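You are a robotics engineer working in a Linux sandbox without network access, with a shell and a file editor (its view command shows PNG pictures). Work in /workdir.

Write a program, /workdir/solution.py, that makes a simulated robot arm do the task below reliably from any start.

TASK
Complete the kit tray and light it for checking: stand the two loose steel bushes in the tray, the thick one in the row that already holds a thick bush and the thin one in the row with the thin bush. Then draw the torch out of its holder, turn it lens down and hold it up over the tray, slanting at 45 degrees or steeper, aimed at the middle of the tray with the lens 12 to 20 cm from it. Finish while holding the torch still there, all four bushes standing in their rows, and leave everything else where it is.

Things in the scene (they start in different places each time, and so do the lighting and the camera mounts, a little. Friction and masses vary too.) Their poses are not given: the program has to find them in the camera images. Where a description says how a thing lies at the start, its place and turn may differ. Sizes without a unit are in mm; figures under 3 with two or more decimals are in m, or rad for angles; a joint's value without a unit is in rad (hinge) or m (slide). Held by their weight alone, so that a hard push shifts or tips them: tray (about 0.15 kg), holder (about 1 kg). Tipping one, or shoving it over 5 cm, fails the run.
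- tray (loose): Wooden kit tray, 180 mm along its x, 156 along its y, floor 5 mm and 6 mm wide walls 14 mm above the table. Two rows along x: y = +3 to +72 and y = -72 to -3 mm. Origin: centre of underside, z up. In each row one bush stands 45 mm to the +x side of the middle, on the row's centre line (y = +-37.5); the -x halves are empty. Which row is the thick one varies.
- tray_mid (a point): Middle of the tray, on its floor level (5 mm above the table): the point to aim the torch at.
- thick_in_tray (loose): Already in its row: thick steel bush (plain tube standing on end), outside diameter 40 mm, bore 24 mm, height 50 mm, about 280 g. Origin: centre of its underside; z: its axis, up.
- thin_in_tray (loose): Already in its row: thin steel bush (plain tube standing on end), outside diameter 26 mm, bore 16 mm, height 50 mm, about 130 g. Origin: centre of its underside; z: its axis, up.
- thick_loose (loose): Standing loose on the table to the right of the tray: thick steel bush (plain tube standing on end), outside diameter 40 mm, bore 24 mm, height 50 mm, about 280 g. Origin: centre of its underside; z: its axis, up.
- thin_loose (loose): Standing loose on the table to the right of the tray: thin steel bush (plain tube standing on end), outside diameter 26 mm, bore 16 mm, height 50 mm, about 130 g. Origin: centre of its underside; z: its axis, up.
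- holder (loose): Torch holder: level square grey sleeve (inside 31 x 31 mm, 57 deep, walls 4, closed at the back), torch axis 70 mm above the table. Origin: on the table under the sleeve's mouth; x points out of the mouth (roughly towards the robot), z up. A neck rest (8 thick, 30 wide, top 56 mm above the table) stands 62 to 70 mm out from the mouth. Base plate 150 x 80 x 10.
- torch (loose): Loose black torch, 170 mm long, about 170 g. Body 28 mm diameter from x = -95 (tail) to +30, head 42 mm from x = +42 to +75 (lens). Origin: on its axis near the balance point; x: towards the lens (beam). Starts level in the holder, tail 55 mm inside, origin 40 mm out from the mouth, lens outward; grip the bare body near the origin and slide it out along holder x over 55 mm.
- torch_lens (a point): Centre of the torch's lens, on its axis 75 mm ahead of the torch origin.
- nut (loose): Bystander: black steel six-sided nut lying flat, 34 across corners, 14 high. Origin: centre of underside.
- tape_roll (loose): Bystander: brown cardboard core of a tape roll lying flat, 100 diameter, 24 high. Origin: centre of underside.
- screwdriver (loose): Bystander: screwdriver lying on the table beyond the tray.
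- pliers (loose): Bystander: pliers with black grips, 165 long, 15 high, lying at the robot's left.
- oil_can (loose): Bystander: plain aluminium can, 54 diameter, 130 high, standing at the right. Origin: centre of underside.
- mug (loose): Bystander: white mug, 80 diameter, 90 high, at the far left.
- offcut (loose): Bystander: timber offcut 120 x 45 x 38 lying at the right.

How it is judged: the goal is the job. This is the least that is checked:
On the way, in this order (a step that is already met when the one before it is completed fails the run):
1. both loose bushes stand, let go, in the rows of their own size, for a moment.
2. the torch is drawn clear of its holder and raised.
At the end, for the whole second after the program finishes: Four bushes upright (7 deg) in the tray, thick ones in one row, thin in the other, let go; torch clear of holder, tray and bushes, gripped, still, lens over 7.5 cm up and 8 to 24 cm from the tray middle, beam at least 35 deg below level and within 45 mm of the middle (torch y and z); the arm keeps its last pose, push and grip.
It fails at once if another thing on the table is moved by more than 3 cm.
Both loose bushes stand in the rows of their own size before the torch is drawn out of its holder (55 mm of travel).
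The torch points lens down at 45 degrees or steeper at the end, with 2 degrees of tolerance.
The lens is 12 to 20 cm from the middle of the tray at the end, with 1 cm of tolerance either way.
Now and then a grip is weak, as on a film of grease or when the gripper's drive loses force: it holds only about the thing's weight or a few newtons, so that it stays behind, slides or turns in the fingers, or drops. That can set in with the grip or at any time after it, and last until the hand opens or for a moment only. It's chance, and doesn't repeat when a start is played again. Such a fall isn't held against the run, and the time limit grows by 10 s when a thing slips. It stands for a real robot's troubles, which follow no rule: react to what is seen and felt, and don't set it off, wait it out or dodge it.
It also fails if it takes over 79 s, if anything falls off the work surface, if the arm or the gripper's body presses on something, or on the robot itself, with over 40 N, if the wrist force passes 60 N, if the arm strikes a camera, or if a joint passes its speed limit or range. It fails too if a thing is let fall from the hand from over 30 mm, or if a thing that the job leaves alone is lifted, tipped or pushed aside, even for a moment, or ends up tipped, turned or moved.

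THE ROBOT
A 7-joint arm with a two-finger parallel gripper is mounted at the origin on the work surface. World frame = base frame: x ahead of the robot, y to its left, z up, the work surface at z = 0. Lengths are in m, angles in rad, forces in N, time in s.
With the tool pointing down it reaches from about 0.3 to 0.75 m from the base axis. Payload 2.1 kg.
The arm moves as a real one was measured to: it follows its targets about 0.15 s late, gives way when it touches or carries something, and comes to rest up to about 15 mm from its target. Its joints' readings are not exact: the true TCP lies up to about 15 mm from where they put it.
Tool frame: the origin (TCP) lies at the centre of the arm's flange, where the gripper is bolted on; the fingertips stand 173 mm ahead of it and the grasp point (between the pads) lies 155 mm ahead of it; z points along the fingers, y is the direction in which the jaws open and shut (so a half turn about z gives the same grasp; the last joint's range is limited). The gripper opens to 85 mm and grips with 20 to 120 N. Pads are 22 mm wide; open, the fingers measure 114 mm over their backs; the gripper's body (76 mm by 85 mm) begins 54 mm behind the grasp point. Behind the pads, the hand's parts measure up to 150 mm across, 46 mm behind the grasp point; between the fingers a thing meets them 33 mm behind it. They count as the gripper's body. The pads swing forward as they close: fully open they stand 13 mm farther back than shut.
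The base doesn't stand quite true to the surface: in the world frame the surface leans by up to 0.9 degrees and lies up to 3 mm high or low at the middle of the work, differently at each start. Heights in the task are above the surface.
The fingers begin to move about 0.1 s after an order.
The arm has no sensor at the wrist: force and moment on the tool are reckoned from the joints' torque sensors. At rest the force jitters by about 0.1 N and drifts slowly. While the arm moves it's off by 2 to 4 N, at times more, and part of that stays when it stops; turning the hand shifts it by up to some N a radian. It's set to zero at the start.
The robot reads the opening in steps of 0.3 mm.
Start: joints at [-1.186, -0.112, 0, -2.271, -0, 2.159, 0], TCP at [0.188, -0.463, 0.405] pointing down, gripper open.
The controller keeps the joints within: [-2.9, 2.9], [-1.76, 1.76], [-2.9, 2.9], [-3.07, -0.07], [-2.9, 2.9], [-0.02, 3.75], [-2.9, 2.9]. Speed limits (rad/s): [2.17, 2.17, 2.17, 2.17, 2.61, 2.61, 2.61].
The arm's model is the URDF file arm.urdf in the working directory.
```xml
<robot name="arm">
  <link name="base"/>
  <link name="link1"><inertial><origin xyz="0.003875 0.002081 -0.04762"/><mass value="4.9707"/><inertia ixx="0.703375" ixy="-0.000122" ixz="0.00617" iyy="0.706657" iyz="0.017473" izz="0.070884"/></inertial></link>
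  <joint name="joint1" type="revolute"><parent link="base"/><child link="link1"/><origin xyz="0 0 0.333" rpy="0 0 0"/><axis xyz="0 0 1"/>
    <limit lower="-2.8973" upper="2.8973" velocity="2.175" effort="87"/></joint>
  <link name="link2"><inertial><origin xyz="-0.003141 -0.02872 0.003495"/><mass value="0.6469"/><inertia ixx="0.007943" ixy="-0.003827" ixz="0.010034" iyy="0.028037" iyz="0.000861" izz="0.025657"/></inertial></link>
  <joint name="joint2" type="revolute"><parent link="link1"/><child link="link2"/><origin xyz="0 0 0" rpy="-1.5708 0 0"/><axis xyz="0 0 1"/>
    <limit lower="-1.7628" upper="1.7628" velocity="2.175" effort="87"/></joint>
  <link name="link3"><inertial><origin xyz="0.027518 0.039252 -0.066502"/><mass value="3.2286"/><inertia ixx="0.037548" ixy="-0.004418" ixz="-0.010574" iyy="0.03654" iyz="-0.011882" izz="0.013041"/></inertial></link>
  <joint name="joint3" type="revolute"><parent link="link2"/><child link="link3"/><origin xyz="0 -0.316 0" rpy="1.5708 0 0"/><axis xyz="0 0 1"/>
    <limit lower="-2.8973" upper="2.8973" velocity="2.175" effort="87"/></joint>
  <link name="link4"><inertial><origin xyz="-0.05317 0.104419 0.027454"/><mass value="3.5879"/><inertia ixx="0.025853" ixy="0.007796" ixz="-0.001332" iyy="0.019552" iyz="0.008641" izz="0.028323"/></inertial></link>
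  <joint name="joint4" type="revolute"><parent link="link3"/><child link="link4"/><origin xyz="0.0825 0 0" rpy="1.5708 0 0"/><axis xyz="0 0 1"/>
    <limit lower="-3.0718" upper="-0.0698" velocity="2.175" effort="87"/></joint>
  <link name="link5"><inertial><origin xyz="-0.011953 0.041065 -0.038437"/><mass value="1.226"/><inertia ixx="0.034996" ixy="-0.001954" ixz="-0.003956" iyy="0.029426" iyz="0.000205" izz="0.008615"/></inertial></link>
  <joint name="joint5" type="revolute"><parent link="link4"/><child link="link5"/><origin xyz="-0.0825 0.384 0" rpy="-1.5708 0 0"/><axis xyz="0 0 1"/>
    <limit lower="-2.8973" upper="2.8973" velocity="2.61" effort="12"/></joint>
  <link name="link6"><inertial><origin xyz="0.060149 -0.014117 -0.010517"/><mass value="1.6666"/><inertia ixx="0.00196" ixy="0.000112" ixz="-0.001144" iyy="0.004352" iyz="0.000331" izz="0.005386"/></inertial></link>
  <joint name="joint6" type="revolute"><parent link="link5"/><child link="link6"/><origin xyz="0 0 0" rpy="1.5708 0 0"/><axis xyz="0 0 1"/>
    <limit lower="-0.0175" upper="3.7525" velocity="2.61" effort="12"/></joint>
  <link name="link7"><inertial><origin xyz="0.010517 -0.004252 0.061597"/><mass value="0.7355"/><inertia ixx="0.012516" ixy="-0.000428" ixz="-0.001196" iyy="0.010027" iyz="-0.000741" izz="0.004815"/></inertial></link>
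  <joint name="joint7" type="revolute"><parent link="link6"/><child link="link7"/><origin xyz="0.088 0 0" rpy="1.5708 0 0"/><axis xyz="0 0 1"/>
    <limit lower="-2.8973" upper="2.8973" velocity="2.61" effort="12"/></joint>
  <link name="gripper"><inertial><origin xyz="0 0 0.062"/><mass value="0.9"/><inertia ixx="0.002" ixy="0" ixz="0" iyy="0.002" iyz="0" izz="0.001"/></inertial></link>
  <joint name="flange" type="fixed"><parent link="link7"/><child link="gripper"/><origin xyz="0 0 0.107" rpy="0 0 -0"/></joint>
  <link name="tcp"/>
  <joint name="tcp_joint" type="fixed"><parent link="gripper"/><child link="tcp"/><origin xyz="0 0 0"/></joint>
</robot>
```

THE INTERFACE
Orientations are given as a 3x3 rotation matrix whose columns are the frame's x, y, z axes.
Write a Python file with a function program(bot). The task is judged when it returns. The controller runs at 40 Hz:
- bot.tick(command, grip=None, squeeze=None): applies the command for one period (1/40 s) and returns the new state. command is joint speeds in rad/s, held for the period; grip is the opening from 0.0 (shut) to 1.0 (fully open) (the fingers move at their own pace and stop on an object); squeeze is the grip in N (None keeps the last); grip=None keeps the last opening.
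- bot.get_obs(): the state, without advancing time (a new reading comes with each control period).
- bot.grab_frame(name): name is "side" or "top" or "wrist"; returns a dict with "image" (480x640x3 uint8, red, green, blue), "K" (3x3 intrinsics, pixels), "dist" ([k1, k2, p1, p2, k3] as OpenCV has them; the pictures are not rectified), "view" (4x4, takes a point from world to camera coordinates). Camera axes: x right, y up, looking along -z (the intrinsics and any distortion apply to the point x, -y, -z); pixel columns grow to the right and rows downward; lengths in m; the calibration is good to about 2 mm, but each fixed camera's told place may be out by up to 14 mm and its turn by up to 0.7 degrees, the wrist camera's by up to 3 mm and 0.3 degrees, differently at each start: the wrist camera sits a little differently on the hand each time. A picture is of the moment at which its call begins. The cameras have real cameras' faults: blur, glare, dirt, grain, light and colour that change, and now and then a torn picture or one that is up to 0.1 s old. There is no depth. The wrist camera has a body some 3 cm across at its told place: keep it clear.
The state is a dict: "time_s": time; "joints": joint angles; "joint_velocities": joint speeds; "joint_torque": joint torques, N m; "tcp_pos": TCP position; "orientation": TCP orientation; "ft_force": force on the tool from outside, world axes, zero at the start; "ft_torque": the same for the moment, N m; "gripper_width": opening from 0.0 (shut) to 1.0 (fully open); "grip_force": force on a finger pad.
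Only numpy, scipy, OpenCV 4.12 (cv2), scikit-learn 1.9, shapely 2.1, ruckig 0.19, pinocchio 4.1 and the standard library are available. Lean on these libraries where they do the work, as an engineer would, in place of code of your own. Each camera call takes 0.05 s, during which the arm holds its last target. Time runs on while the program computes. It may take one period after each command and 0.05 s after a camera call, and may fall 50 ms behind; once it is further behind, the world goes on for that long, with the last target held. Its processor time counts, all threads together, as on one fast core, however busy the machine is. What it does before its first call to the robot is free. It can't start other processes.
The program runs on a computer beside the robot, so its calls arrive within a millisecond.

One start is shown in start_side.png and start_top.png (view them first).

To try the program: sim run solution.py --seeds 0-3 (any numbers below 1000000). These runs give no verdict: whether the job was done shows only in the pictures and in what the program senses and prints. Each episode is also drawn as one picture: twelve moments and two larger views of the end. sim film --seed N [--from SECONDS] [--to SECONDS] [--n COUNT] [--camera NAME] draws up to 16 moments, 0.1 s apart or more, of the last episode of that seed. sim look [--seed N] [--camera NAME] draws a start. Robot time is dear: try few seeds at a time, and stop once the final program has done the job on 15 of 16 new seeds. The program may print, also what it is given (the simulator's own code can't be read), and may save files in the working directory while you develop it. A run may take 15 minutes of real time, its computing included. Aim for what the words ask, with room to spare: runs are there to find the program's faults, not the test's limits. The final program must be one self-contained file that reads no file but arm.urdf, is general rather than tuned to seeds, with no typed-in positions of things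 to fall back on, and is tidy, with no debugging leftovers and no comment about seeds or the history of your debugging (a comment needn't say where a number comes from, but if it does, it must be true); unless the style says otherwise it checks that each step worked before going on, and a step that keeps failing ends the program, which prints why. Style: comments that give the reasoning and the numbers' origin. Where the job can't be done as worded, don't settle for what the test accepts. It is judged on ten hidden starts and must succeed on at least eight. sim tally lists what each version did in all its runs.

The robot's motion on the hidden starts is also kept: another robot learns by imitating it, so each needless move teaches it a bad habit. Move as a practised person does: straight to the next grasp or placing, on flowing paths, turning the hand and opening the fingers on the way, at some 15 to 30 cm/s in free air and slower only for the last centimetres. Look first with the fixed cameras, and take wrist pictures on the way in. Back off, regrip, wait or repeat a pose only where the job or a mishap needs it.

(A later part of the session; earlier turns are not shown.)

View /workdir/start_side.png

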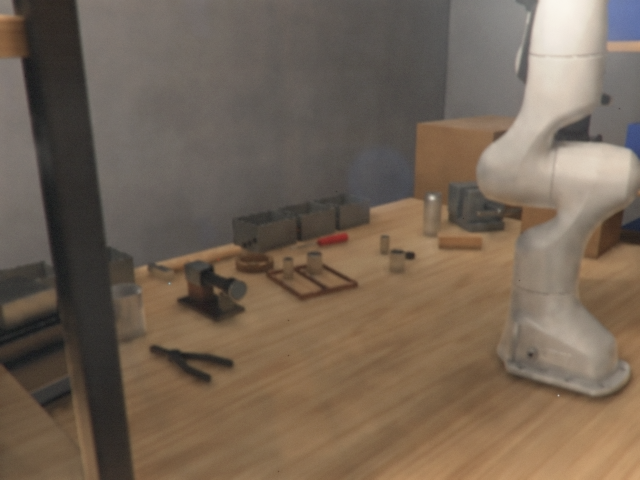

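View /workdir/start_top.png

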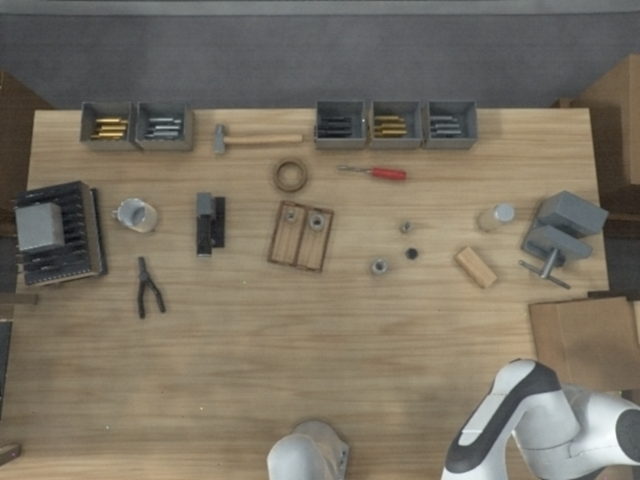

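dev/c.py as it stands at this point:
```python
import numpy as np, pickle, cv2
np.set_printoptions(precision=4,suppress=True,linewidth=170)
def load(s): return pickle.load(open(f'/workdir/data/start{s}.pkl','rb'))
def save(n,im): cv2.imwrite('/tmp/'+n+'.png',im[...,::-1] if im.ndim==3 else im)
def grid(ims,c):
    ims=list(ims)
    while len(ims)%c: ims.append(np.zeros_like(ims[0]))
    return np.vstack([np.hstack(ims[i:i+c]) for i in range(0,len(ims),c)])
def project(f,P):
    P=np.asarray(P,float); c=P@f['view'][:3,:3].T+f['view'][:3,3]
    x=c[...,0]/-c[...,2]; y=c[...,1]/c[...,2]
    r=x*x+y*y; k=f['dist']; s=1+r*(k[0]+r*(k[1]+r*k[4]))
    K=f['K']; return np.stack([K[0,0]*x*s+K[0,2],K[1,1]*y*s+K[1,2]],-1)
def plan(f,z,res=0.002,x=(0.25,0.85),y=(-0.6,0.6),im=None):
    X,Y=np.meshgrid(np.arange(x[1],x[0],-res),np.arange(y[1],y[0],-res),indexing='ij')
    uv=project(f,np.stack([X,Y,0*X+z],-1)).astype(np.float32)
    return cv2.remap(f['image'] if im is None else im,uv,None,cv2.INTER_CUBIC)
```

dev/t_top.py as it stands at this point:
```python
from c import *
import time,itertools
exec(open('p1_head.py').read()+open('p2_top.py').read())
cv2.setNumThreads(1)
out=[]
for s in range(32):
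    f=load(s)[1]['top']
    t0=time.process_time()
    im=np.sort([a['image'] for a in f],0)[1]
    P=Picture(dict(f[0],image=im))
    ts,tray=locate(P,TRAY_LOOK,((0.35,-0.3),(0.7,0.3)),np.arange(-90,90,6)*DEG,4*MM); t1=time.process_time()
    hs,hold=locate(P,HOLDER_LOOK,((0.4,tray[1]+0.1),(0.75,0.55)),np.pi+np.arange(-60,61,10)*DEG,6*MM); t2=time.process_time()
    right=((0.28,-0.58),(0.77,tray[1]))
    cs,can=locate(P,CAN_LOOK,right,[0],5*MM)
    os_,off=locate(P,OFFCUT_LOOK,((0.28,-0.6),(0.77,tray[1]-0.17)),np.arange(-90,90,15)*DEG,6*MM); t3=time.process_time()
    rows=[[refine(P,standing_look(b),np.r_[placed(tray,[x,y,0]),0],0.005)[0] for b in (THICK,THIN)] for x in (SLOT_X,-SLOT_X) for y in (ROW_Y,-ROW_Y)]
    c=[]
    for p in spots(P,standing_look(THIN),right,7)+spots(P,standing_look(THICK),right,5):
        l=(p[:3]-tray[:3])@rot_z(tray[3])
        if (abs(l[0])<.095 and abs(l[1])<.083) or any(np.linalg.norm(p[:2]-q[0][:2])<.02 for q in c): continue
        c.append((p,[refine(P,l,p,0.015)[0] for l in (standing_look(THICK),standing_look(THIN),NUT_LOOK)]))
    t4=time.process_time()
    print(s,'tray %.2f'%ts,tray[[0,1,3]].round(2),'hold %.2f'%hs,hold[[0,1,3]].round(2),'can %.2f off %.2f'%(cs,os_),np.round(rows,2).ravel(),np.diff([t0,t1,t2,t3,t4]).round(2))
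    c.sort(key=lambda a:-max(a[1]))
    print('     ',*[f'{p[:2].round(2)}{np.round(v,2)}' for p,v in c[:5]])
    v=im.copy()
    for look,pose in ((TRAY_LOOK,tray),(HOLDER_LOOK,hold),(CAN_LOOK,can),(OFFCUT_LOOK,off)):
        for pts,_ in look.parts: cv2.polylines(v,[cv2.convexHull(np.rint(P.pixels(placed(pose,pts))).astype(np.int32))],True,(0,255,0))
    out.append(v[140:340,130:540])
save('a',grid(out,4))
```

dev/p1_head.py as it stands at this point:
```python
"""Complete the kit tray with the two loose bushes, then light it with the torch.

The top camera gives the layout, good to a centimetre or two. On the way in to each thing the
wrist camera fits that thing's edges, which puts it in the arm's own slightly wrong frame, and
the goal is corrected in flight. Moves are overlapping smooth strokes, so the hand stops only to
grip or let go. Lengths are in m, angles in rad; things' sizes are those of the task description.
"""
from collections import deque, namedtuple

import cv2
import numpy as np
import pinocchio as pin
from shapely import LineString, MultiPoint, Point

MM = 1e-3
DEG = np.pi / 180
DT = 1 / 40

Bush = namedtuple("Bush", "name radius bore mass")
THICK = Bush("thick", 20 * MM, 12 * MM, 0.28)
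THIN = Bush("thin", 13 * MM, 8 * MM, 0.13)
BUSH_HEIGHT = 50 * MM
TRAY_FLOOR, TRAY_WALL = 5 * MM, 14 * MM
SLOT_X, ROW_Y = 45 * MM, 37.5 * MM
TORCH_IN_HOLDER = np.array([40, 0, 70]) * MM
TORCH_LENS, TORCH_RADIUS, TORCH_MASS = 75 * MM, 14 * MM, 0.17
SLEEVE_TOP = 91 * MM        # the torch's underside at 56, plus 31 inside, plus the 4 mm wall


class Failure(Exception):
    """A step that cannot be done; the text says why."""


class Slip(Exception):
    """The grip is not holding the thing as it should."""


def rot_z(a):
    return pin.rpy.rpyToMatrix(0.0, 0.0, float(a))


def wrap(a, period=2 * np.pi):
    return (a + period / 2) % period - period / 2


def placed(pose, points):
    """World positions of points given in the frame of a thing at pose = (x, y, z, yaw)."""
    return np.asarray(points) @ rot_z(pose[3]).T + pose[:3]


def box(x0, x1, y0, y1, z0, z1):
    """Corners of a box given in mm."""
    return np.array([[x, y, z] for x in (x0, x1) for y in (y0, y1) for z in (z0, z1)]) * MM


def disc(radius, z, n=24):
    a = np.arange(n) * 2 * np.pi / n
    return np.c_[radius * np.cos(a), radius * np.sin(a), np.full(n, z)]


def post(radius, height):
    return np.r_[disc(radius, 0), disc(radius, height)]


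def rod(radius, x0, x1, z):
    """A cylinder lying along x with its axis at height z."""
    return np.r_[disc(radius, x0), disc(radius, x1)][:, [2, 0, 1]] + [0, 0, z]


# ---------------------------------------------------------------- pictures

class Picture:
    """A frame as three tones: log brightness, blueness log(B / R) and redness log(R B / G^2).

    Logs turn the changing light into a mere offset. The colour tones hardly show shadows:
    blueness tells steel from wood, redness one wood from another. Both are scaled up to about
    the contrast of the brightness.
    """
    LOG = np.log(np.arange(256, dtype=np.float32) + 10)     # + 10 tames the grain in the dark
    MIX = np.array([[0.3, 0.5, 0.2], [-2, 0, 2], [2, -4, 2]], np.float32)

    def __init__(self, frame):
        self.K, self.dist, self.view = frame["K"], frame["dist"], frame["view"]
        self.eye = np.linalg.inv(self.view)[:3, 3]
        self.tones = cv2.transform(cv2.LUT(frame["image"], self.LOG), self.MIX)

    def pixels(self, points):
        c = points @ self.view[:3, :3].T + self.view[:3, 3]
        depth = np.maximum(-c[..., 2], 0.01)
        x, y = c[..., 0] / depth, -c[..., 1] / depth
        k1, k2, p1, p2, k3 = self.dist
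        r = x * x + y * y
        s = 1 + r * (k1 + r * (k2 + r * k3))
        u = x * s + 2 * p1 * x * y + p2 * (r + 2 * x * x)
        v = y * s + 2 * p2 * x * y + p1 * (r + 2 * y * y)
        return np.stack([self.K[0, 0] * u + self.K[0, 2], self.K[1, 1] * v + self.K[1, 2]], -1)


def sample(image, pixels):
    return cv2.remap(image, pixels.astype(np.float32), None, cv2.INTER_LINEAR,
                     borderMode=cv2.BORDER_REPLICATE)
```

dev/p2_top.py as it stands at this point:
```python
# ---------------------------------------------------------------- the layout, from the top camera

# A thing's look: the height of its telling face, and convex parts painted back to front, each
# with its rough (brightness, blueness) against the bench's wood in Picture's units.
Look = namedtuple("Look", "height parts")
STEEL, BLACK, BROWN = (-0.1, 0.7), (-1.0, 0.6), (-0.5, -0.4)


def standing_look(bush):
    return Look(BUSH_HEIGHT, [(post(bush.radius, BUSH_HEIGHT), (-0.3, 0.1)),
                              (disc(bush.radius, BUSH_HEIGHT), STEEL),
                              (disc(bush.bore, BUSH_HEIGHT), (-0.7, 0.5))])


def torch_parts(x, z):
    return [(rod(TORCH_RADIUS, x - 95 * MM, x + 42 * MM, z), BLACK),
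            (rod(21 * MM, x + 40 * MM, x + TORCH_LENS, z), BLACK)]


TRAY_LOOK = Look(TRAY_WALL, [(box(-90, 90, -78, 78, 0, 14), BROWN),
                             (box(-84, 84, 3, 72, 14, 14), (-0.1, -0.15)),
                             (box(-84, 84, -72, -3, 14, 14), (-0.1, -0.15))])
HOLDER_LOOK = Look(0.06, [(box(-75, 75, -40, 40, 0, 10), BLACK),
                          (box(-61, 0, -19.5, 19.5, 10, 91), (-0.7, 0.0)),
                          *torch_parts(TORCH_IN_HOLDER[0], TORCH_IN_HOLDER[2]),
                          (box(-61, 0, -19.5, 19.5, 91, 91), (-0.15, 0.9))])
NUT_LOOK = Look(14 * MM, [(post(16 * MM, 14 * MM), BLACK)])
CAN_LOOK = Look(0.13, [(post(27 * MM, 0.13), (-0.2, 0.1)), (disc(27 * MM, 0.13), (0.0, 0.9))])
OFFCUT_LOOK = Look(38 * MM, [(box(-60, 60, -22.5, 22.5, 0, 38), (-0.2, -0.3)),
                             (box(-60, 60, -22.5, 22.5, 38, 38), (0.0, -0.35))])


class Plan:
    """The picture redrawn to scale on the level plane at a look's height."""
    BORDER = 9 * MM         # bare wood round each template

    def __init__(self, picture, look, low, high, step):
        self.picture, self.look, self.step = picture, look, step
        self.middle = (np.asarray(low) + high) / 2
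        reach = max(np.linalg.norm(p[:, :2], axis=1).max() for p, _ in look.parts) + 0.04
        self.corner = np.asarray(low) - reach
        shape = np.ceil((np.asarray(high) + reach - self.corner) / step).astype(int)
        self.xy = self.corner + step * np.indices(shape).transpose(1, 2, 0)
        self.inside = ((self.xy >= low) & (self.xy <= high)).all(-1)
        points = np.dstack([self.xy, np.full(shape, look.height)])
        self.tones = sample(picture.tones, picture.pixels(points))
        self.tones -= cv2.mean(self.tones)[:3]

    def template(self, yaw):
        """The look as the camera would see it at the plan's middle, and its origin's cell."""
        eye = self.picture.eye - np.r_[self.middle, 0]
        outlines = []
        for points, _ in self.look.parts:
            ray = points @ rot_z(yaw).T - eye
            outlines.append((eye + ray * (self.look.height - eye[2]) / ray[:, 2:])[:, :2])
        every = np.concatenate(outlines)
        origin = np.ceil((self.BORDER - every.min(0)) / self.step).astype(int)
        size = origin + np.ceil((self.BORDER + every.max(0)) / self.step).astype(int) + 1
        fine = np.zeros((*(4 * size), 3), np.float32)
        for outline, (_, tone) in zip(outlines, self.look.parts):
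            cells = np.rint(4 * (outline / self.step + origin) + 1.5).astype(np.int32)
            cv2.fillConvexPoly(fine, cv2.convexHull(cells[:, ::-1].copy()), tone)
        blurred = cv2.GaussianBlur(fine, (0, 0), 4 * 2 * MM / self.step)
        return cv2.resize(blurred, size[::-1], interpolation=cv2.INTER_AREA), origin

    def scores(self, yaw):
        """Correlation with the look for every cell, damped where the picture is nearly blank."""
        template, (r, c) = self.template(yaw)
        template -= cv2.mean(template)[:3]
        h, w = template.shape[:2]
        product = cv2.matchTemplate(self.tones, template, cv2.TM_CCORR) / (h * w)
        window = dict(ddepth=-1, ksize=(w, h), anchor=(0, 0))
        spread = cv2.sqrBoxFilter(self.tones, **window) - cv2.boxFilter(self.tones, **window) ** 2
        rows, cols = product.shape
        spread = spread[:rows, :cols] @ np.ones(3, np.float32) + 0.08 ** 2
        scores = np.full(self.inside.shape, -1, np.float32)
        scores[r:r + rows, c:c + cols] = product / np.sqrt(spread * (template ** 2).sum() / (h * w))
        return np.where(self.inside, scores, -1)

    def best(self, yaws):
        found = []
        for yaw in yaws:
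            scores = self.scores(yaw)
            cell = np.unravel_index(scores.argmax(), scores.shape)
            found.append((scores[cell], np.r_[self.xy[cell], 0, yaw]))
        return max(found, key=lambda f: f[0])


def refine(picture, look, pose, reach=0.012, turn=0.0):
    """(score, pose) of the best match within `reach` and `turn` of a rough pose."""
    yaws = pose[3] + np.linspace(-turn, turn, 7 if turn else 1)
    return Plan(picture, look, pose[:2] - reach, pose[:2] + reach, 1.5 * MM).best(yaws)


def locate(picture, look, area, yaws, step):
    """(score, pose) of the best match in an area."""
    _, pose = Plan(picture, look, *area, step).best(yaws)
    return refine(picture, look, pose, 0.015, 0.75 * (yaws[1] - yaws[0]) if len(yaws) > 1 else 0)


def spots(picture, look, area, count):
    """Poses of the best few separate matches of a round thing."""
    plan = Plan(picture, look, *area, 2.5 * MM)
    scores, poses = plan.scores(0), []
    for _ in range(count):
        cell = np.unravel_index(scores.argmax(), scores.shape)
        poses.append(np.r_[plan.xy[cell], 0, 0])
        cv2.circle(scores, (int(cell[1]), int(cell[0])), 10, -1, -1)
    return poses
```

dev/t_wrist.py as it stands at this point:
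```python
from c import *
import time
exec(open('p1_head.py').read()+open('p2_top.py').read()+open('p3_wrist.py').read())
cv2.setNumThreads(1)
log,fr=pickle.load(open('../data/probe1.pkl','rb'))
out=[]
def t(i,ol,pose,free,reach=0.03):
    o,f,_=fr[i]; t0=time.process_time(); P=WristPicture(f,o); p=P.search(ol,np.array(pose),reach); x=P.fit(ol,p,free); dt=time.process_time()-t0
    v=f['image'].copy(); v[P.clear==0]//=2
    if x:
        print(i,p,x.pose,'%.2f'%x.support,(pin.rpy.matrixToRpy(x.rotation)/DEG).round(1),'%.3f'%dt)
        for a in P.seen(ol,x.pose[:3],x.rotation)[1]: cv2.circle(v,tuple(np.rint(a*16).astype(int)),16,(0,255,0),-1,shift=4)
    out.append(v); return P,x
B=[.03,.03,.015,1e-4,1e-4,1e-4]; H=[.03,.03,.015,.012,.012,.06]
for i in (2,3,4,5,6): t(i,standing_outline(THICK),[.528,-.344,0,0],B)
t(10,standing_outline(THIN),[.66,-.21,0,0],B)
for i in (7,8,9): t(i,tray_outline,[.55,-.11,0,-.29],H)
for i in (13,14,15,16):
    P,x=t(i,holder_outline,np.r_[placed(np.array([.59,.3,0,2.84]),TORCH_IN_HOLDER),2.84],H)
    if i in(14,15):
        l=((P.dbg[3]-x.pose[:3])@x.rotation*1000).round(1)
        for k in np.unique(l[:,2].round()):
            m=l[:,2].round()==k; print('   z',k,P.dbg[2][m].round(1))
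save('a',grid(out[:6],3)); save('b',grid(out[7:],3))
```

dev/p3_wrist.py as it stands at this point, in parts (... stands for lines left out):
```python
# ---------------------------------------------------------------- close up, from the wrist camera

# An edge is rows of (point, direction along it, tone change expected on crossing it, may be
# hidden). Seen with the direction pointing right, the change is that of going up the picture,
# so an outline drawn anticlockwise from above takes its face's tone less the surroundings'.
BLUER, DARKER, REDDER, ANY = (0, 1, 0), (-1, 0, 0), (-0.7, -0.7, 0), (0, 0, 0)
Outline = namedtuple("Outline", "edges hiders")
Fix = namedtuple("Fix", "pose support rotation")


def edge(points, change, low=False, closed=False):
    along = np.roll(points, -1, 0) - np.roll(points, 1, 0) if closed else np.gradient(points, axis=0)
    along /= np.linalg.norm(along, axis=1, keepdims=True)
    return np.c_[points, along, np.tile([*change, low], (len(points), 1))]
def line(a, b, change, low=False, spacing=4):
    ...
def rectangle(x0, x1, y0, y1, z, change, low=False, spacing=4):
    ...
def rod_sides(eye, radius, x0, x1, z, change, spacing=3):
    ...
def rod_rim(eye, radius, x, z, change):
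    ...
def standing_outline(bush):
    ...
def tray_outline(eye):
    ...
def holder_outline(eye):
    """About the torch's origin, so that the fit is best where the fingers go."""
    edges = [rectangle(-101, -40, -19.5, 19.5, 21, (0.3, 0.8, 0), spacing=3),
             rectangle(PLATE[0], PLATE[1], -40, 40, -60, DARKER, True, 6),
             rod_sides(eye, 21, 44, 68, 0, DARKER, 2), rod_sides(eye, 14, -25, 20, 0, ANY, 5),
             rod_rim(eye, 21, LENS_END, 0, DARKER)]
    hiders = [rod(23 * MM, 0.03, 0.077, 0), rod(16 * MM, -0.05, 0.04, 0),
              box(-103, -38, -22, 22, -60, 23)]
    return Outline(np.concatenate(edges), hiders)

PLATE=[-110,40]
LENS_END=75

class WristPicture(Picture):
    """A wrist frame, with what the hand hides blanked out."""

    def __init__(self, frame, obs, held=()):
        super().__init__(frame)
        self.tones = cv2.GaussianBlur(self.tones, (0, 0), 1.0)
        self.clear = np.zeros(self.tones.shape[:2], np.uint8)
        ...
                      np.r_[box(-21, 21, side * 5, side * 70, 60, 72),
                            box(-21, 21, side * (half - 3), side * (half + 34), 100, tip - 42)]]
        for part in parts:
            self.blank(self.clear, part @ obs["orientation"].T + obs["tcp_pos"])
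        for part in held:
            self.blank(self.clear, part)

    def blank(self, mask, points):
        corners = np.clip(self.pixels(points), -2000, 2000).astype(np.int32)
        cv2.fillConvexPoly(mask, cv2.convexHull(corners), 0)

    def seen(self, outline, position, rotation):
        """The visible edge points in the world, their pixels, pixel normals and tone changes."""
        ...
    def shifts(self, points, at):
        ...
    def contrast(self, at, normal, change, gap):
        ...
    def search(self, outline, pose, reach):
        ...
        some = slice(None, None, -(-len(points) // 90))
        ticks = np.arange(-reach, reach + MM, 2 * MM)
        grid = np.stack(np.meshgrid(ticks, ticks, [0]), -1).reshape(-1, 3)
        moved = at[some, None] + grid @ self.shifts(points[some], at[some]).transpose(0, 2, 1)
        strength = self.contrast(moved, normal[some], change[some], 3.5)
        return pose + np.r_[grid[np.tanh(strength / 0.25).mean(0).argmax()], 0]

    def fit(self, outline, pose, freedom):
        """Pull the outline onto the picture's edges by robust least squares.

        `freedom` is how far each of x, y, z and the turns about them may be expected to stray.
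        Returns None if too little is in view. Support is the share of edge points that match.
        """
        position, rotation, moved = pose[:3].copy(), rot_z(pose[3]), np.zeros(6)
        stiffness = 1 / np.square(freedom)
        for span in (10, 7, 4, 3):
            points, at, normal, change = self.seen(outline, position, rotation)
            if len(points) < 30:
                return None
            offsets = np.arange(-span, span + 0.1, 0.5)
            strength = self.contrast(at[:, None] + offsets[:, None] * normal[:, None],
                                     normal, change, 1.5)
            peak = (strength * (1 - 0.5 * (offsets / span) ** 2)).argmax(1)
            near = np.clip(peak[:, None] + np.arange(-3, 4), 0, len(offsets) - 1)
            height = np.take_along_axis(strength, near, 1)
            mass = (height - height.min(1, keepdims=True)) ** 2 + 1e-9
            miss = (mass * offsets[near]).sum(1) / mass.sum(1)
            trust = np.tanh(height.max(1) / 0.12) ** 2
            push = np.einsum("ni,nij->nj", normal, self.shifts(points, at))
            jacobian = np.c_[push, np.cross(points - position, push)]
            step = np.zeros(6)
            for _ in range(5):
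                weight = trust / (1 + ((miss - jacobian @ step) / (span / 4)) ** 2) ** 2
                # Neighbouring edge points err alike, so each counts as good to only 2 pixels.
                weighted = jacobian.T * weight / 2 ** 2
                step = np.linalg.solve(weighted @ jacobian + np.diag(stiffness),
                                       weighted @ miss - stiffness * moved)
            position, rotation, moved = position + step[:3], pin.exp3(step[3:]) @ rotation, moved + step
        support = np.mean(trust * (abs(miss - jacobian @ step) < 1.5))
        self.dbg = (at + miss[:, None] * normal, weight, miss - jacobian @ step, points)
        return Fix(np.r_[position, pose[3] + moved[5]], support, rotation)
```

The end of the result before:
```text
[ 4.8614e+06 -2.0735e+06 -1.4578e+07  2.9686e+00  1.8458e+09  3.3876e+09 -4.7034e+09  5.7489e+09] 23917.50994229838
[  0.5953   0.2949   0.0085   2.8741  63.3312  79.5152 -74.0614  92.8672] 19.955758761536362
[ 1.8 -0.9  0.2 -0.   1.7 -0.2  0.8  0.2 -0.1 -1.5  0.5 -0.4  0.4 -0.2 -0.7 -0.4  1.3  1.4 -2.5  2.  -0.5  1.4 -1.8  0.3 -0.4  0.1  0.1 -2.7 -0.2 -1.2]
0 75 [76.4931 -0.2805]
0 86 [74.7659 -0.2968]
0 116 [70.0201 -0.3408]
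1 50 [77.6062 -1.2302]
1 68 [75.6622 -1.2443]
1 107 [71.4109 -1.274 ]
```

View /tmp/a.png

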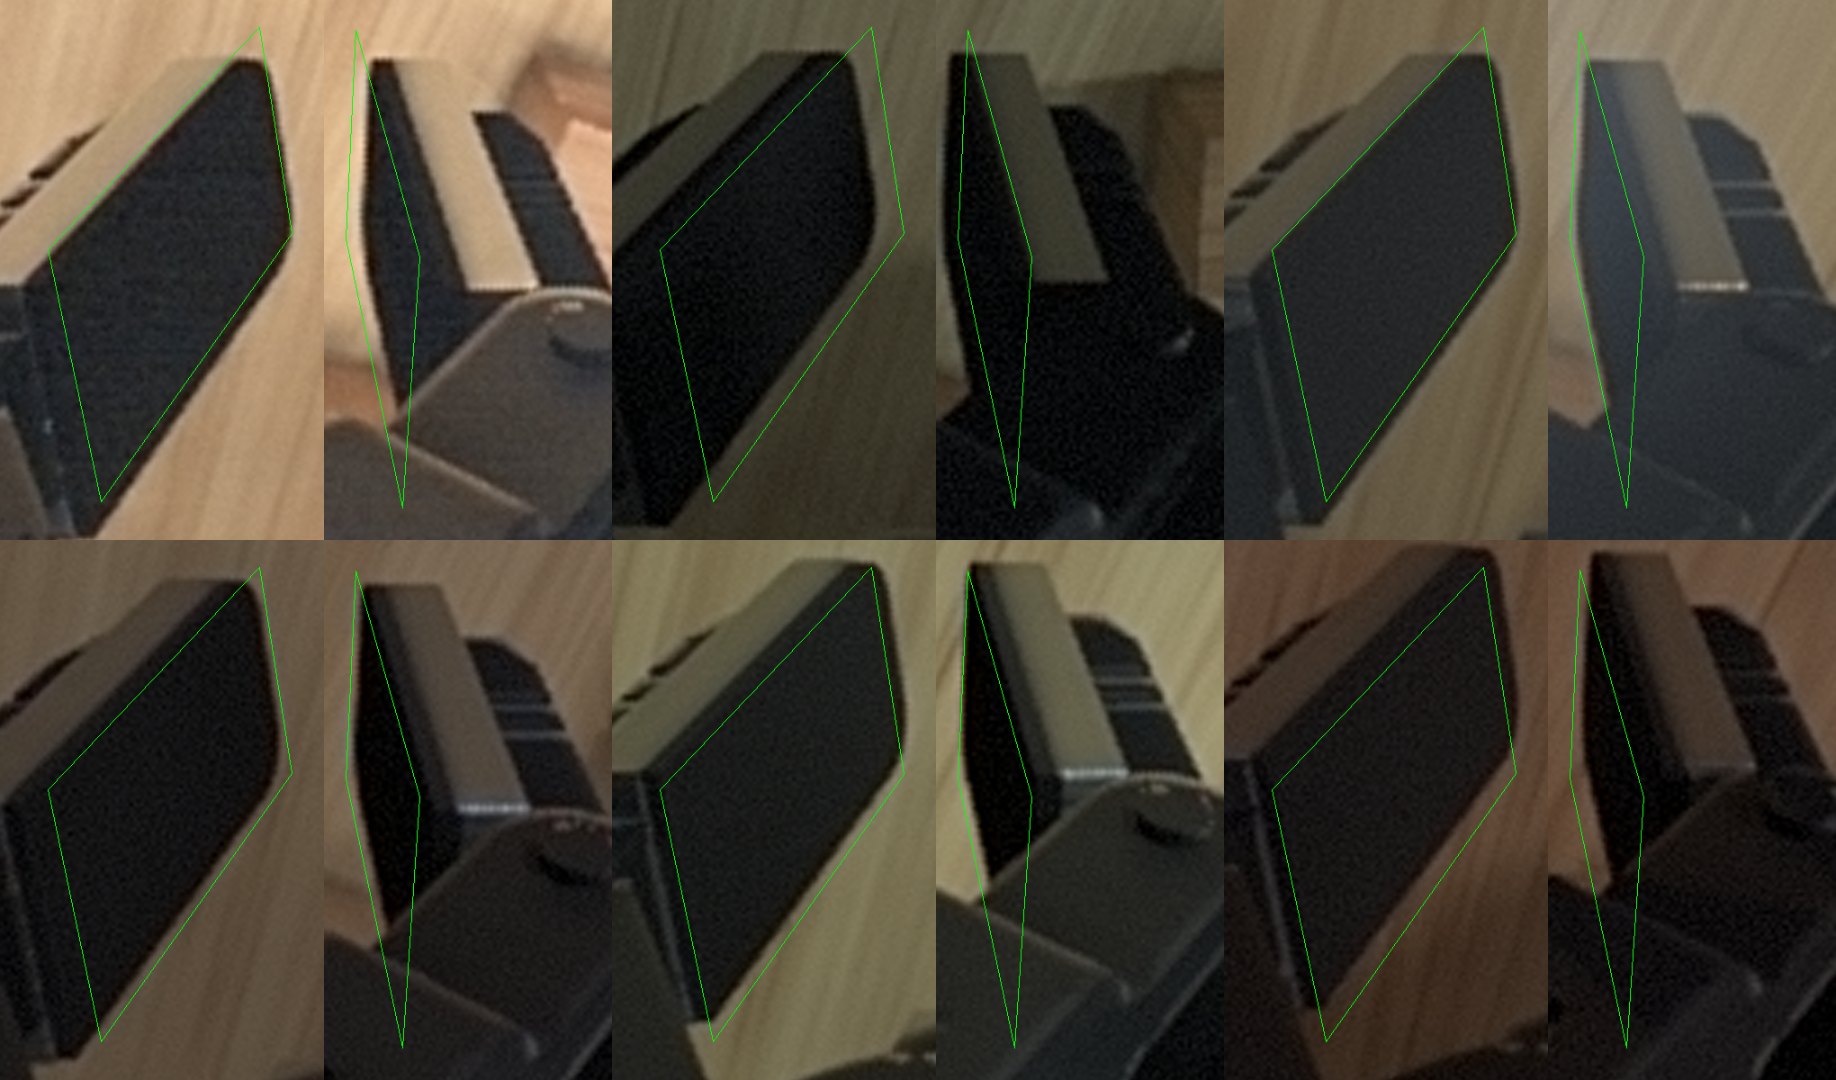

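```bash
cd /workdir/dev; python3 - <<'E'
s=open('p1_head.py').read()
s=s.replace('import pinocchio as pin\nfrom shapely import LineString, MultiPoint, Point','import pinocchio as pin\nimport ruckig\nimport shapely').replace('from collections import deque, namedtuple','from collections import deque, namedtuple\nfrom itertools import permutations')
s=s.replace('''        self.tones = cv2.transform(cv2.LUT(frame["image"], self.LOG), self.MIX)
''','''        self.tones = cv2.transform(self.levels(frame["image"]), self.MIX)

    def levels(self, image):
        return cv2.LUT(image, self.LOG)
''')
s=s.replace("SLEEVE_TOP = 91 * MM        # the torch's underside at 56, plus 31 inside, plus the 4 mm wall\n","SQUEEZE = 60.0\n")
open('p1_head.py','w').write(s)
s=open('p2_top.py').read()
a=s.index("# A thing's look"); b=s.index("class Plan")
s=s[:a]+'''# A thing's look: the height of its telling face, and convex parts painted back to front, each
# with its tones against the bench's wood, as typically measured in the top camera's pictures.
Look = namedtuple("Look", "height parts")
BLACK = (-0.75, 0.45, 0.15)


def standing_look(bush):
    return Look(BUSH_HEIGHT, [(post(bush.radius, BUSH_HEIGHT), (-0.25, 0, 0)),
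                              (disc(bush.radius, BUSH_HEIGHT), (0, 0.4, 0.15)),
                              (disc(bush.bore, BUSH_HEIGHT), (-0.5, 0.3, 0.1))])


def torch_parts(x, z):
    return [(rod(TORCH_RADIUS, x - 95 * MM, x + 42 * MM, z), BLACK),
            (rod(21 * MM, x + 40 * MM, x + TORCH_LENS, z), BLACK)]


TRAY_LOOK = Look(TRAY_WALL, [(box(-90, 90, -78, 78, 0, 14), (-0.5, -0.35, 0.05)),
                             (box(-84, 84, 3, 72, 14, 14), (-0.1, -0.05, 0.05)),
                             (box(-84, 84, -72, -3, 14, 14), (-0.1, -0.05, 0.05))])
# The sleeve's top: the torch's underside at 56 mm, plus 31 inside, plus the 4 mm wall.
HOLDER_LOOK = Look(0.06, [(box(-72, 78, -40, 40, 0, 10), BLACK),
                          (box(-61, 0, -19.5, 19.5, 10, 91), (-0.8, 0.25, 0.25)),
                          *torch_parts(TORCH_IN_HOLDER[0], TORCH_IN_HOLDER[2]),
                          (box(-61, 0, -19.5, 19.5, 91, 91), (0, 0.65, 0.15))])
NUT_LOOK = Look(14 * MM, [(post(16 * MM, 14 * MM), (-0.7, 0.2, 0.05))])
CAN_LOOK = Look(0.13, [(post(27 * MM, 0.13), (-0.15, 0.1, 0)),
                       (disc(27 * MM, 0.13), (0.1, 0.6, 0.15))])
OFFCUT_LOOK = Look(38 * MM, [(box(-60, 60, -22.5, 22.5, 0, 38), (-0.15, -0.2, 0)),
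                             (box(-60, 60, -22.5, 22.5, 38, 38), (0, -0.15, 0.05))])
# Only the screwdriver's red handle stands high enough to matter; its size is from the pictures.
HANDLE_LOOK = Look(12 * MM, [(rod(12 * MM, -0.045, 0.045, 12 * MM), (-0.4, -0.8, 1.1))])


'''+s[b:]
s+='''class Thing:
    """Something on the bench, at a pose in the top camera's version of the world."""

    def __init__(self, look, pose):
        self.look, self.pose = look, pose

    def blocks(self):
        """Its parts as (footprint, height)."""
        return [(shapely.MultiPoint(placed(self.pose, points)[:, :2]).convex_hull, points[:, 2].max())
                for points, _ in self.look.parts]


def top_picture(bot):
    """The median of three frames, which drops a torn one and some of the grain."""
    a, b, c = (bot.grab_frame("top") for _ in range(3))
    low, high = np.minimum(a["image"], b["image"]), np.maximum(a["image"], b["image"])
    return Picture(dict(c, image=np.clip(c["image"], low, high)))


def survey(picture):
    """Every thing that matters, by name, and the y of each bush's row in the tray.

    The areas searched are the arm's reach, divided as the task describes the bench.
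    """
    def require(name, found, least):
        if found[0] < least:
            raise Failure(f"the top camera does not show the {name} (match {found[0]:.2f})")
        return found[1]

    def match(bush, pose, reach):
        return refine(picture, standing_look(bush), pose, reach)

    half_turn = np.arange(-90, 90, 7.5) * DEG
    tray = require("tray", locate(picture, TRAY_LOOK, ((0.33, -0.3), (0.72, 0.3)), half_turn, 5 * MM), 0.3)

    # The walls look the same from both ends; the two bushes tell the +x end and the thick row.
    def filled(choice):
        pose, row = choice
        return sum(match(bush, np.r_[placed(pose, (SLOT_X, y, 0)), 0], 5 * MM)[0]
                   for bush, y in ((THICK, row), (THIN, -row)))

    tray, row = max(((tray + (0, 0, 0, turn), y) for turn in (0, np.pi) for y in (ROW_Y, -ROW_Y)),
                    key=filled)
    rows = {THICK: row, THIN: -row}
    things = {"tray": Thing(TRAY_LOOK, tray)}
    for bush, y in rows.items():
        things[bush.name + " in tray"] = Thing(standing_look(bush),
                                               np.r_[placed(tray, (SLOT_X, y, TRAY_FLOOR)), 0])

    left, right = ((0.35, tray[1] + 0.1), (0.78, 0.55)), ((0.28, -0.58), (0.77, tray[1]))
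    facing_robot = np.pi + np.arange(-70, 71, 10) * DEG
    things["holder"] = Thing(HOLDER_LOOK, require(
        "holder", locate(picture, HOLDER_LOOK, left, facing_robot, 6 * MM), 0.4))
    things["can"] = Thing(CAN_LOOK, locate(picture, CAN_LOOK, right, [0], 5 * MM)[1])
    beyond = ((tray[0] + 0.08, -0.45), (0.85, 0.2))
    things["handle"] = Thing(HANDLE_LOOK, locate(picture, HANDLE_LOOK, beyond, half_turn[::2], 6 * MM)[1])
    far_right = ((0.28, -0.62), (things["handle"].pose[0] - 0.06, tray[1] - 0.17))
    things["offcut"] = Thing(OFFCUT_LOOK, locate(picture, OFFCUT_LOOK, far_right, half_turn[::2], 6 * MM)[1])

    # The bushes and the nut are alike at this distance, so the three are assigned together.
    taken = shapely.union_all([things[name].blocks()[0][0].buffer(margin) for name, margin
                               in (("tray", 5 * MM), ("can", 15 * MM), ("handle", 0))])
    looks = {THICK.name: standing_look(THICK), THIN.name: standing_look(THIN), "nut": NUT_LOOK}
    candidates = []
    for pose in spots(picture, looks[THIN.name], right, 8) + spots(picture, looks[THICK.name], right, 6):
        if not taken.contains(shapely.Point(pose[:2])):
            taken = taken.union(shapely.Point(pose[:2]).buffer(25 * MM))
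            candidates.append([refine(picture, look, pose, 15 * MM) for look in looks.values()])
    if len(candidates) < 3:
        raise Failure("the top camera does not show the loose bushes")
    trio = max(permutations(candidates, 3), key=lambda t: sum(t[i][i][0] for i in range(3)))
    for i, (name, look) in enumerate(looks.items()):
        things[name] = Thing(look, require(name, trio[i][i], 0.4))
    return things, rows


'''
open('p2_top.py','w').write(s)

s=open('p3_wrist.py').read()
s=s.replace("rectangle(PLATE[0], PLATE[1], -40","rectangle(-112, 38, -40").replace("             rod_rim(eye, 21, LENS_END, 0, DARKER)]","             rod_rim(eye, 21, BEZEL, 0, DARKER)]").replace("\nPLATE=[-110,40]\nLENS_END=75\n",'''

def torch_outline(eye):
    return Outline(np.r_[rod_sides(eye, 21, 44, 66, 0, DARKER, 1.5),
                         rod_sides(eye, 14, 14, 28, 0, DARKER, 2),
                         rod_rim(eye, 21, BEZEL, 0, DARKER), rod_rim(eye, 21, BEZEL, 0, DARKER)], [])


def pads_outline(eye):
    """The tips and far edges of the fully open pads, in the flange's frame."""
    edges = []
    for y in (-42.5, 42.5):
        way = 1 if y < 0 else -1
        for ends in ([(-7, y, 160), (7, y, 160)], [(11, y, 155), (11, y, 133)],
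                     [(-11, 1.14 * y, 160), (-11, y, 160)]):
            edges.append(line(*ends[::way], DARKER, spacing=1))
    return Outline(np.concatenate(edges), [])

''').replace("Outline = namedtuple","BEZEL = 69      # mm along the torch to where its bright rim begins, measured in the pictures\nOutline = namedtuple")
s=s.replace('''    def blank(self''','''    def levels(self, image):
        """Levels relative to the wood's, without the log, which would shift a blurred edge."""
        wood = np.median(image[:320:16, ::16], axis=(0, 1))
        return cv2.LUT(image, (np.arange(256)[:, None, None] / (wood + 10)).astype(np.float32))

    def blank(self''')
s=s.replace('def fit(self, outline, pose, freedom):','def fit(self, outline, position, rotation, freedom):').replace("position, rotation, moved = pose[:3].copy(), rot_z(pose[3]), np.zeros(6)\n        stiffness = 1 / np.square(freedom)","moved, stiffness = np.zeros(6), 1 / np.square(freedom)").replace("return Fix(np.r_[position, pose[3] + moved[5]], support, rotation)","return Fix(position, rotation, support)").replace('"pose support rotation"','"position rotation support"')
s=s.replace("jacobian = np.c_[push, np.cross(points - position, push)]","jacobian = np.c_[push @ rotation, np.cross(points - position, push) @ rotation]").replace("position, rotation, moved = position + step[:3], pin.exp3(step[3:]) @ rotation, moved + step","position, rotation = position + rotation @ step[:3], rotation @ pin.exp3(step[3:])\n            moved += step").replace("how far each of x, y, z and the turns about them may be expected to stray","how far the thing may be expected to stray along and about its own axes")
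s+='''class Sighting:
    """A resting thing's pose in the arm's frame, from the wrist pictures so far.

    A stale or torn picture gives a fix that disagrees with the others and is outvoted.
    """

    def __init__(self, outline, pose, turns):
        self.outline, self.prior, self.pose = outline, pose, pose
        self.freedom = [0.03, 0.03, 0.015] + ([0.012, 0.012, 0.06] if turns else [1e-4] * 3)
        self.fixes, self.agreeing = [], 0

    def add(self, picture, speed):
        start = picture.search(self.outline, self.pose, 0.01 if self.agreeing > 1 else 0.032)
        fix = picture.fit(self.outline, start[:3], rot_z(start[3]), self.freedom)
        self.last = fix
        if fix is None or fix.support < 0.25:
            return
        yaw = start[3] + wrap(np.arctan2(fix.rotation[1, 0], fix.rotation[0, 0]) - start[3])
        # Depth from size worsens with the distance squared; blur and timing with the speed.
        error = MM * (np.linalg.norm(picture.eye - fix.position) / 0.2) ** 2 + 0.015 * speed
        self.fixes.append(np.r_[fix.position, yaw, error, fix.support])
        poses, errors, supports = np.split(np.array(self.fixes), [4, 5], axis=1)
        weights = (supports / errors)[:, 0] ** 2
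        apart = np.linalg.norm((poses[:, None, :3] - poses[:, :3]) * (1, 1, 0.6), axis=2)
        agree = apart < 1.5 * MM + 0.6 * (errors + errors.T)
        group = agree[(agree @ np.sqrt(weights)).argmax()]
        self.pose, self.agreeing = np.average(poses[group], 0, weights[group]), group.sum()


'''
open('p3_wrist.py','w').write(s)
E
cat > t_top.py <<'E'
from c import *
import time
exec(open('p1_head.py').read()+open('p2_top.py').read()+open('p3_wrist.py').read())
cv2.setNumThreads(1)
out=[];C=[]
for s in range(32):
    o,fr=load(s); f=fr['top']
    class B:
        i=iter(f)
        def grab_frame(s,n): return next(s.i)
    t0=time.process_time(); P=top_picture(B()); th,rows=survey(P); dt=time.process_time()-t0
    v=f[0]['image'].copy()
    for n,t in th.items():
        col=(255,0,0) if 'thick' in n else (0,0,255) if 'thin' in n else (0,255,0)
        if n in('tray','holder'): continue
        cv2.polylines(v,[cv2.convexHull(np.rint(P.pixels(placed(t.pose,t.look.parts[0][0]*[1.3,1.3,1]))).astype(np.int32))],True,col)
    out.append(v[140:340,220:540])
    W=WristPicture(fr['wrist'][0],o); W.clear[:]=1
    x=W.fit(pads_outline,o['tcp_pos'],o['orientation'],[.003]*3+[1e-4]*3)
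    d=(x.position-o['tcp_pos'])@o['orientation']*1e3; C.append(d)
    print(s,'%.2f'%dt,d.round(1),'%.2f'%x.support,np.std(W.dbg[2]).round(2))
print(np.mean(C,0),np.std(C,0))
save('a',grid(out,6))
E
python3 t_top.py
```

```text
0 0.49 [ 0.1 -1.2 -1.5] 0.85 1.0
1 0.49 [-0.3  1.7 -0.9] 0.81 1.16
2 0.50 [ 0.6 -0.5  0.3] 0.84 1.07
3 0.48 [-1.8 -0.4 -1.8] 0.84 1.08
4 0.48 [-1.9 -0.3  1.7] 0.81 1.15
5 0.47 [-3.8 -0.9  1. ] 0.82 1.06
6 0.44 [-1.3 -1.2 -2.5] 0.84 1.08
7 0.48 [-1.3  0.5 -1.1] 0.82 1.11
8 0.45 [-1.   0.8 -0.7] 0.83 1.05
9 0.47 [-1.5 -1.4 -1. ] 0.84 1.06
10 0.47 [0.3 1.6 0.8] 0.82 1.1
11 0.47 [ 0.7 -1.1  0.7] 0.84 1.15
12 0.48 [-0.4 -0.  -2.4] 0.51 1.33
13 0.48 [-1.6 -1.7 -1.5] 0.84 1.05
14 0.48 [-0.3 -0.9 -1. ] 0.84 1.05
15 0.46 [-2.1  2.4 -2.3] 0.81 1.07
16 0.45 [-0.2  0.3 -1.9] 0.84 1.04
17 0.44 [-1.1  0.2 -2.1] 0.65 1.29
18 0.47 [ 0.1 -0.6 -2.1] 0.79 1.06
19 0.50 [-0.9  1.3 -0.3] 0.83 1.13
20 0.49 [-1.6 -0.4 -1.6] 0.84 1.05
21 0.47 [-0.2 -0.4 -1. ] 0.67 1.42
22 0.46 [-0.3 -0.6  0.5] 0.83 1.12
23 0.48 [-1.1 -0.5 -2.6] 0.84 1.05
24 0.49 [-1.7  1.9  0.5] 0.63 1.4
25 0.48 [-0.2  1.6 -0.9] 0.83 1.15
26 0.46 [ 0.6  0.4 -1.1] 0.83 1.02
27 0.50 [-1.6 -2.   1. ] 0.83 1.12
28 0.51 [-2.6  1.1  1.1] 0.81 1.01
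29 0.47 [ 0.3 -0.6 -1.9] 0.86 0.92
30 0.49 [ 0.1 -0.3  0.6] 0.84 1.04
31 0.47 [-3.2 -2.3 -0.9] 0.81 1.89
[-0.906  -0.108  -0.7759] [1.1003 1.165  1.2296]
```

View /tmp/a.png

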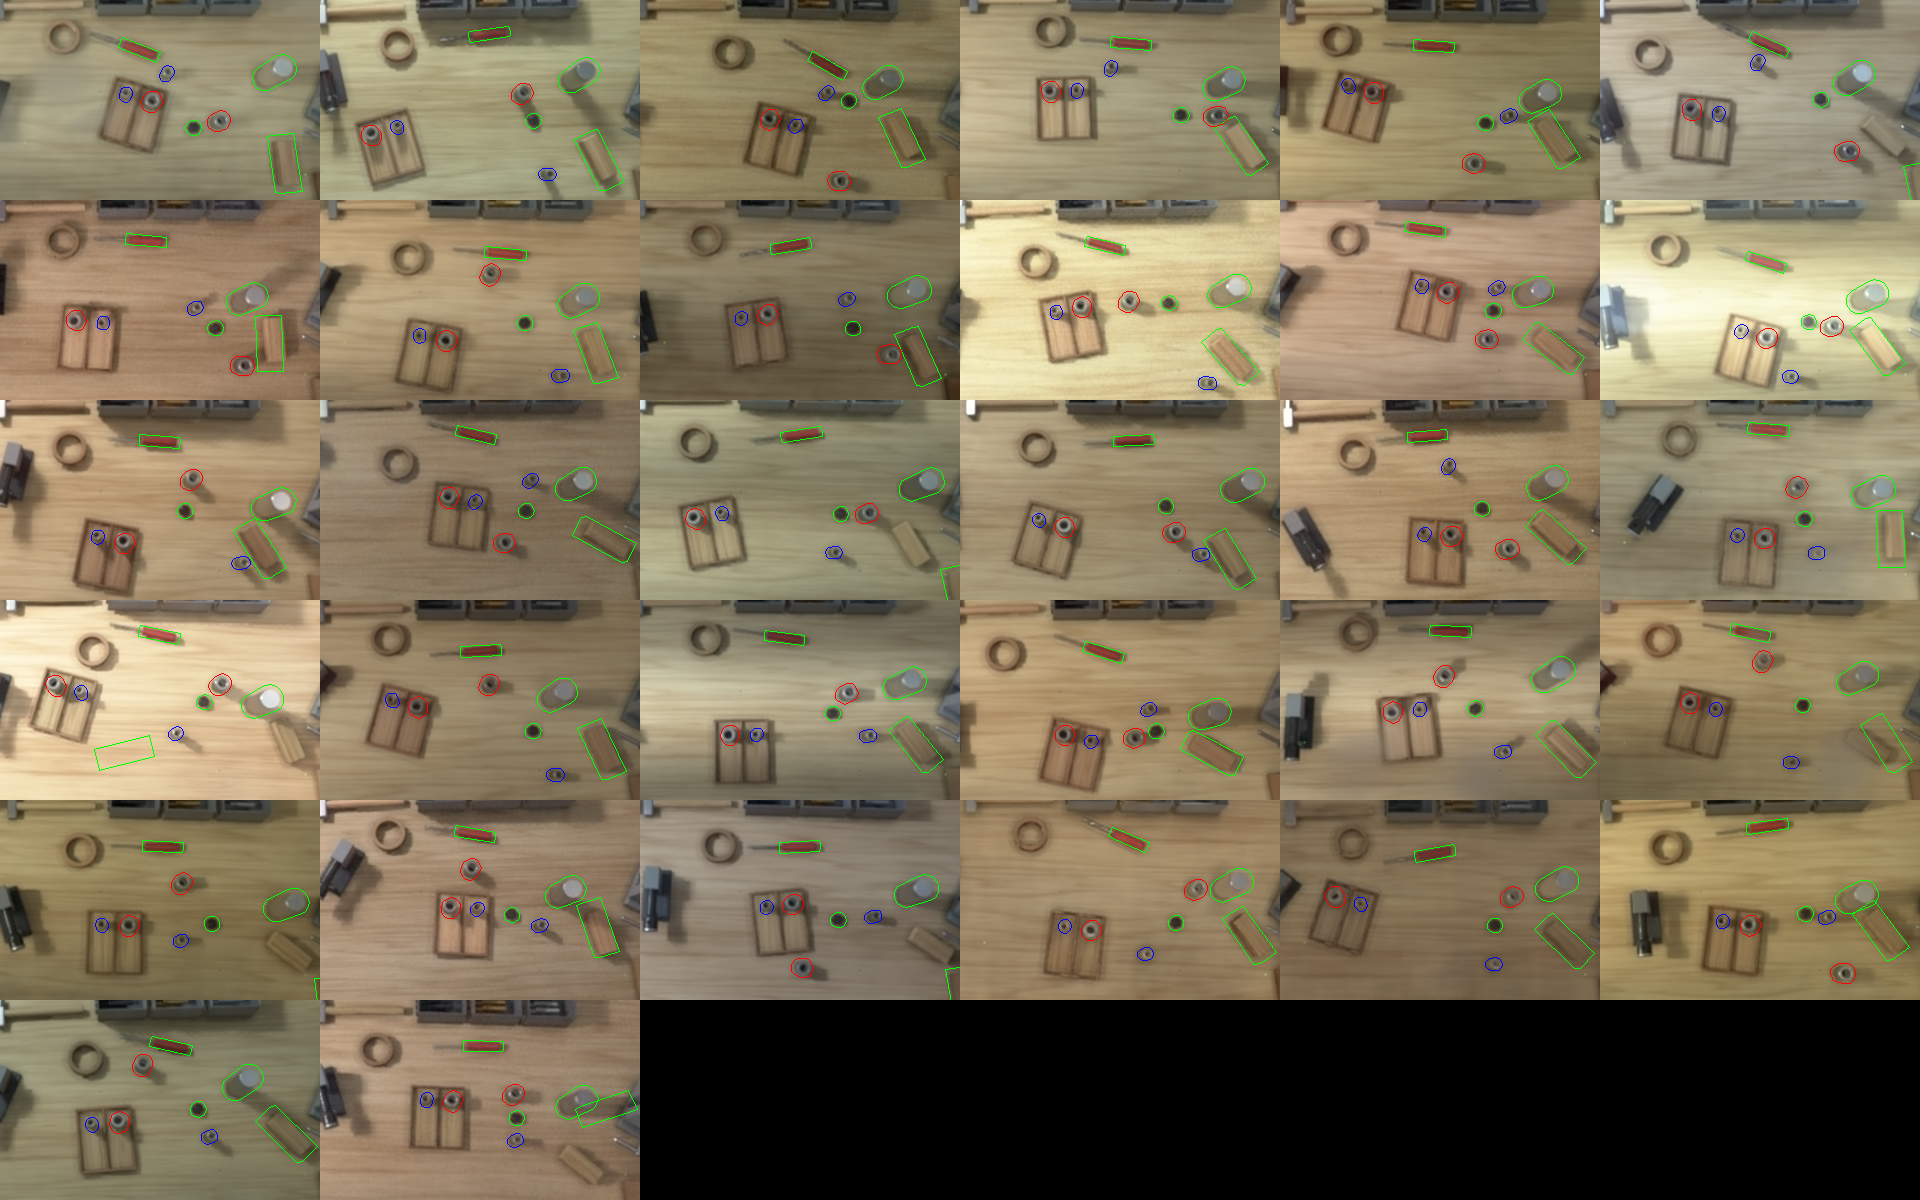

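```bash
cd /workdir/dev; cat > t_off.py <<'E'
from c import *
exec(open('p1_head.py').read()+open('p2_top.py').read()+open('p3_wrist.py').read())
Ps=[];TH=[]
for s in range(32):
    o,fr=load(s); f=fr['top']
    class B:
        i=iter(f)
        def grab_frame(s,n): return next(s.i)
    P=top_picture(B()); Ps.append(P); TH.append(survey(P)[0])
truth=[t['offcut'].pose[:2] for t in TH]
for s,(u,v) in {5:(283,135),14:(271,145),18:(288,143),23:(260,140),26:(291,146),31:(262,165)}.items():
    truth[s]=None
import copy
for w,bd,parts in [((1,1,1),9,0),((1,1,1),20,0),((.3,1,1),20,0),((.3,1,1),12,0),((0,1,1),20,0),((.3,1.5,1.5),20,0),((.5,1.5,2),15,0)]:
    Plan.BORDER=bd*MM; w=np.float32(w); look=Look(38*MM,[(p,tuple(float(x) for x in np.array(t)*w)) for p,t in OFFCUT_LOOK.parts]); o=[];sc=[]
    for s in range(32):
        P=copy.copy(Ps[s]); P.tones=P.tones*w
        a,p=locate(P,look,((0.28,-0.62),(TH[s]['handle'].pose[0]-.06,TH[s]['tray'].pose[1]-.17)),np.arange(-90,90,15)*DEG,6*MM); sc.append(a)
        if truth[s] is None or np.linalg.norm(p[:2]-truth[s])>.015: o.append((s,*p[[0,1,3]].round(2).tolist()))
    print(w,bd,np.round([min(sc),np.mean(sc)],2),o)
E
python3 t_off.py
```

```text
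[1. 1. 1.] 9 [0.29 0.48] [(5, 0.31, -0.62, 0.13), (14, 0.31, -0.63, 0.2), (18, 0.42, -0.06, -1.31), (23, 0.45, -0.55, 0.52), (26, 0.3, -0.63, 0.13), (31, 0.6, -0.56, -1.24)]
[1. 1. 1.] 20 [0.29 0.46] [(5, 0.31, -0.62, 0.07), (6, 0.48, -0.57, 0.0), (14, 0.31, -0.63, 0.13), (18, 0.42, -0.05, -1.44), (23, 0.45, -0.55, 0.2), (24, 0.31, -0.61, 0.13), (26, 0.3, -0.63, 0.07), (31, 0.44, -0.47, 0.92)]
[0.3 1.  1. ] 20 [0.32 0.53] [(3, 0.44, -0.52, 0.52), (5, 0.31, -0.63, 0.2), (14, 0.45, -0.49, 0.65), (18, 0.42, -0.05, -1.51), (23, 0.45, -0.55, 0.07), (24, 0.31, -0.61, 0.13), (25, 0.45, -0.52, 0.33), (26, 0.29, -0.63, 0.13), (28, 0.33, -0.63, 0.2), (31, 0.64, -0.6, -0.46)]
[0.3 1.  1. ] 12 [0.3  0.54] [(5, 0.47, -0.52, 0.79), (14, 0.45, -0.49, 0.72), (18, 0.42, -0.05, -1.44), (23, 0.45, -0.55, 0.2), (24, 0.31, -0.62, 0.26), (25, 0.45, -0.52, 0.39), (26, 0.29, -0.63, 0.13), (28, 0.33, -0.63, 0.2), (31, 0.58, -0.57, -0.46)]
[0. 1. 1.] 20 [0.32 0.55] [(3, 0.44, -0.52, 0.52), (5, 0.47, -0.51, 0.72), (14, 0.45, -0.49, 0.65), (18, 0.42, -0.05, -1.51), (23, 0.45, -0.55, 0.07), (25, 0.45, -0.52, 0.33), (26, 0.29, -0.63, 0.13), (28, 0.33, -0.63, 0.2), (31, 0.63, -0.59, -0.46)]
[0.3 1.5 1.5] 20 [0.35 0.59] [(3, 0.44, -0.52, 0.59), (5, 0.34, -0.63, 0.85), (14, 0.45, -0.49, 0.65), (18, 0.42, -0.05, -1.51), (23, 0.45, -0.55, 0.07), (25, 0.45, -0.52, 0.33), (26, 0.29, -0.63, 0.13), (28, 0.33, -0.63, 0.2), (31, 0.44, -0.47, 0.92)]
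[0.5 1.5 2. ] 15 [0.29 0.59] [(5, 0.31, -0.63, 0.2), (14, 0.45, -0.49, 0.65), (18, 0.42, -0.05, -1.44), (23, 0.33, -0.27, 1.37), (24, 0.31, -0.61, 0.13), (25, 0.45, -0.52, 0.33), (26, 0.29, -0.63, 0.13), (28, 0.33, -0.63, 0.2), (31, 0.34, -0.63, 0.33)]
```

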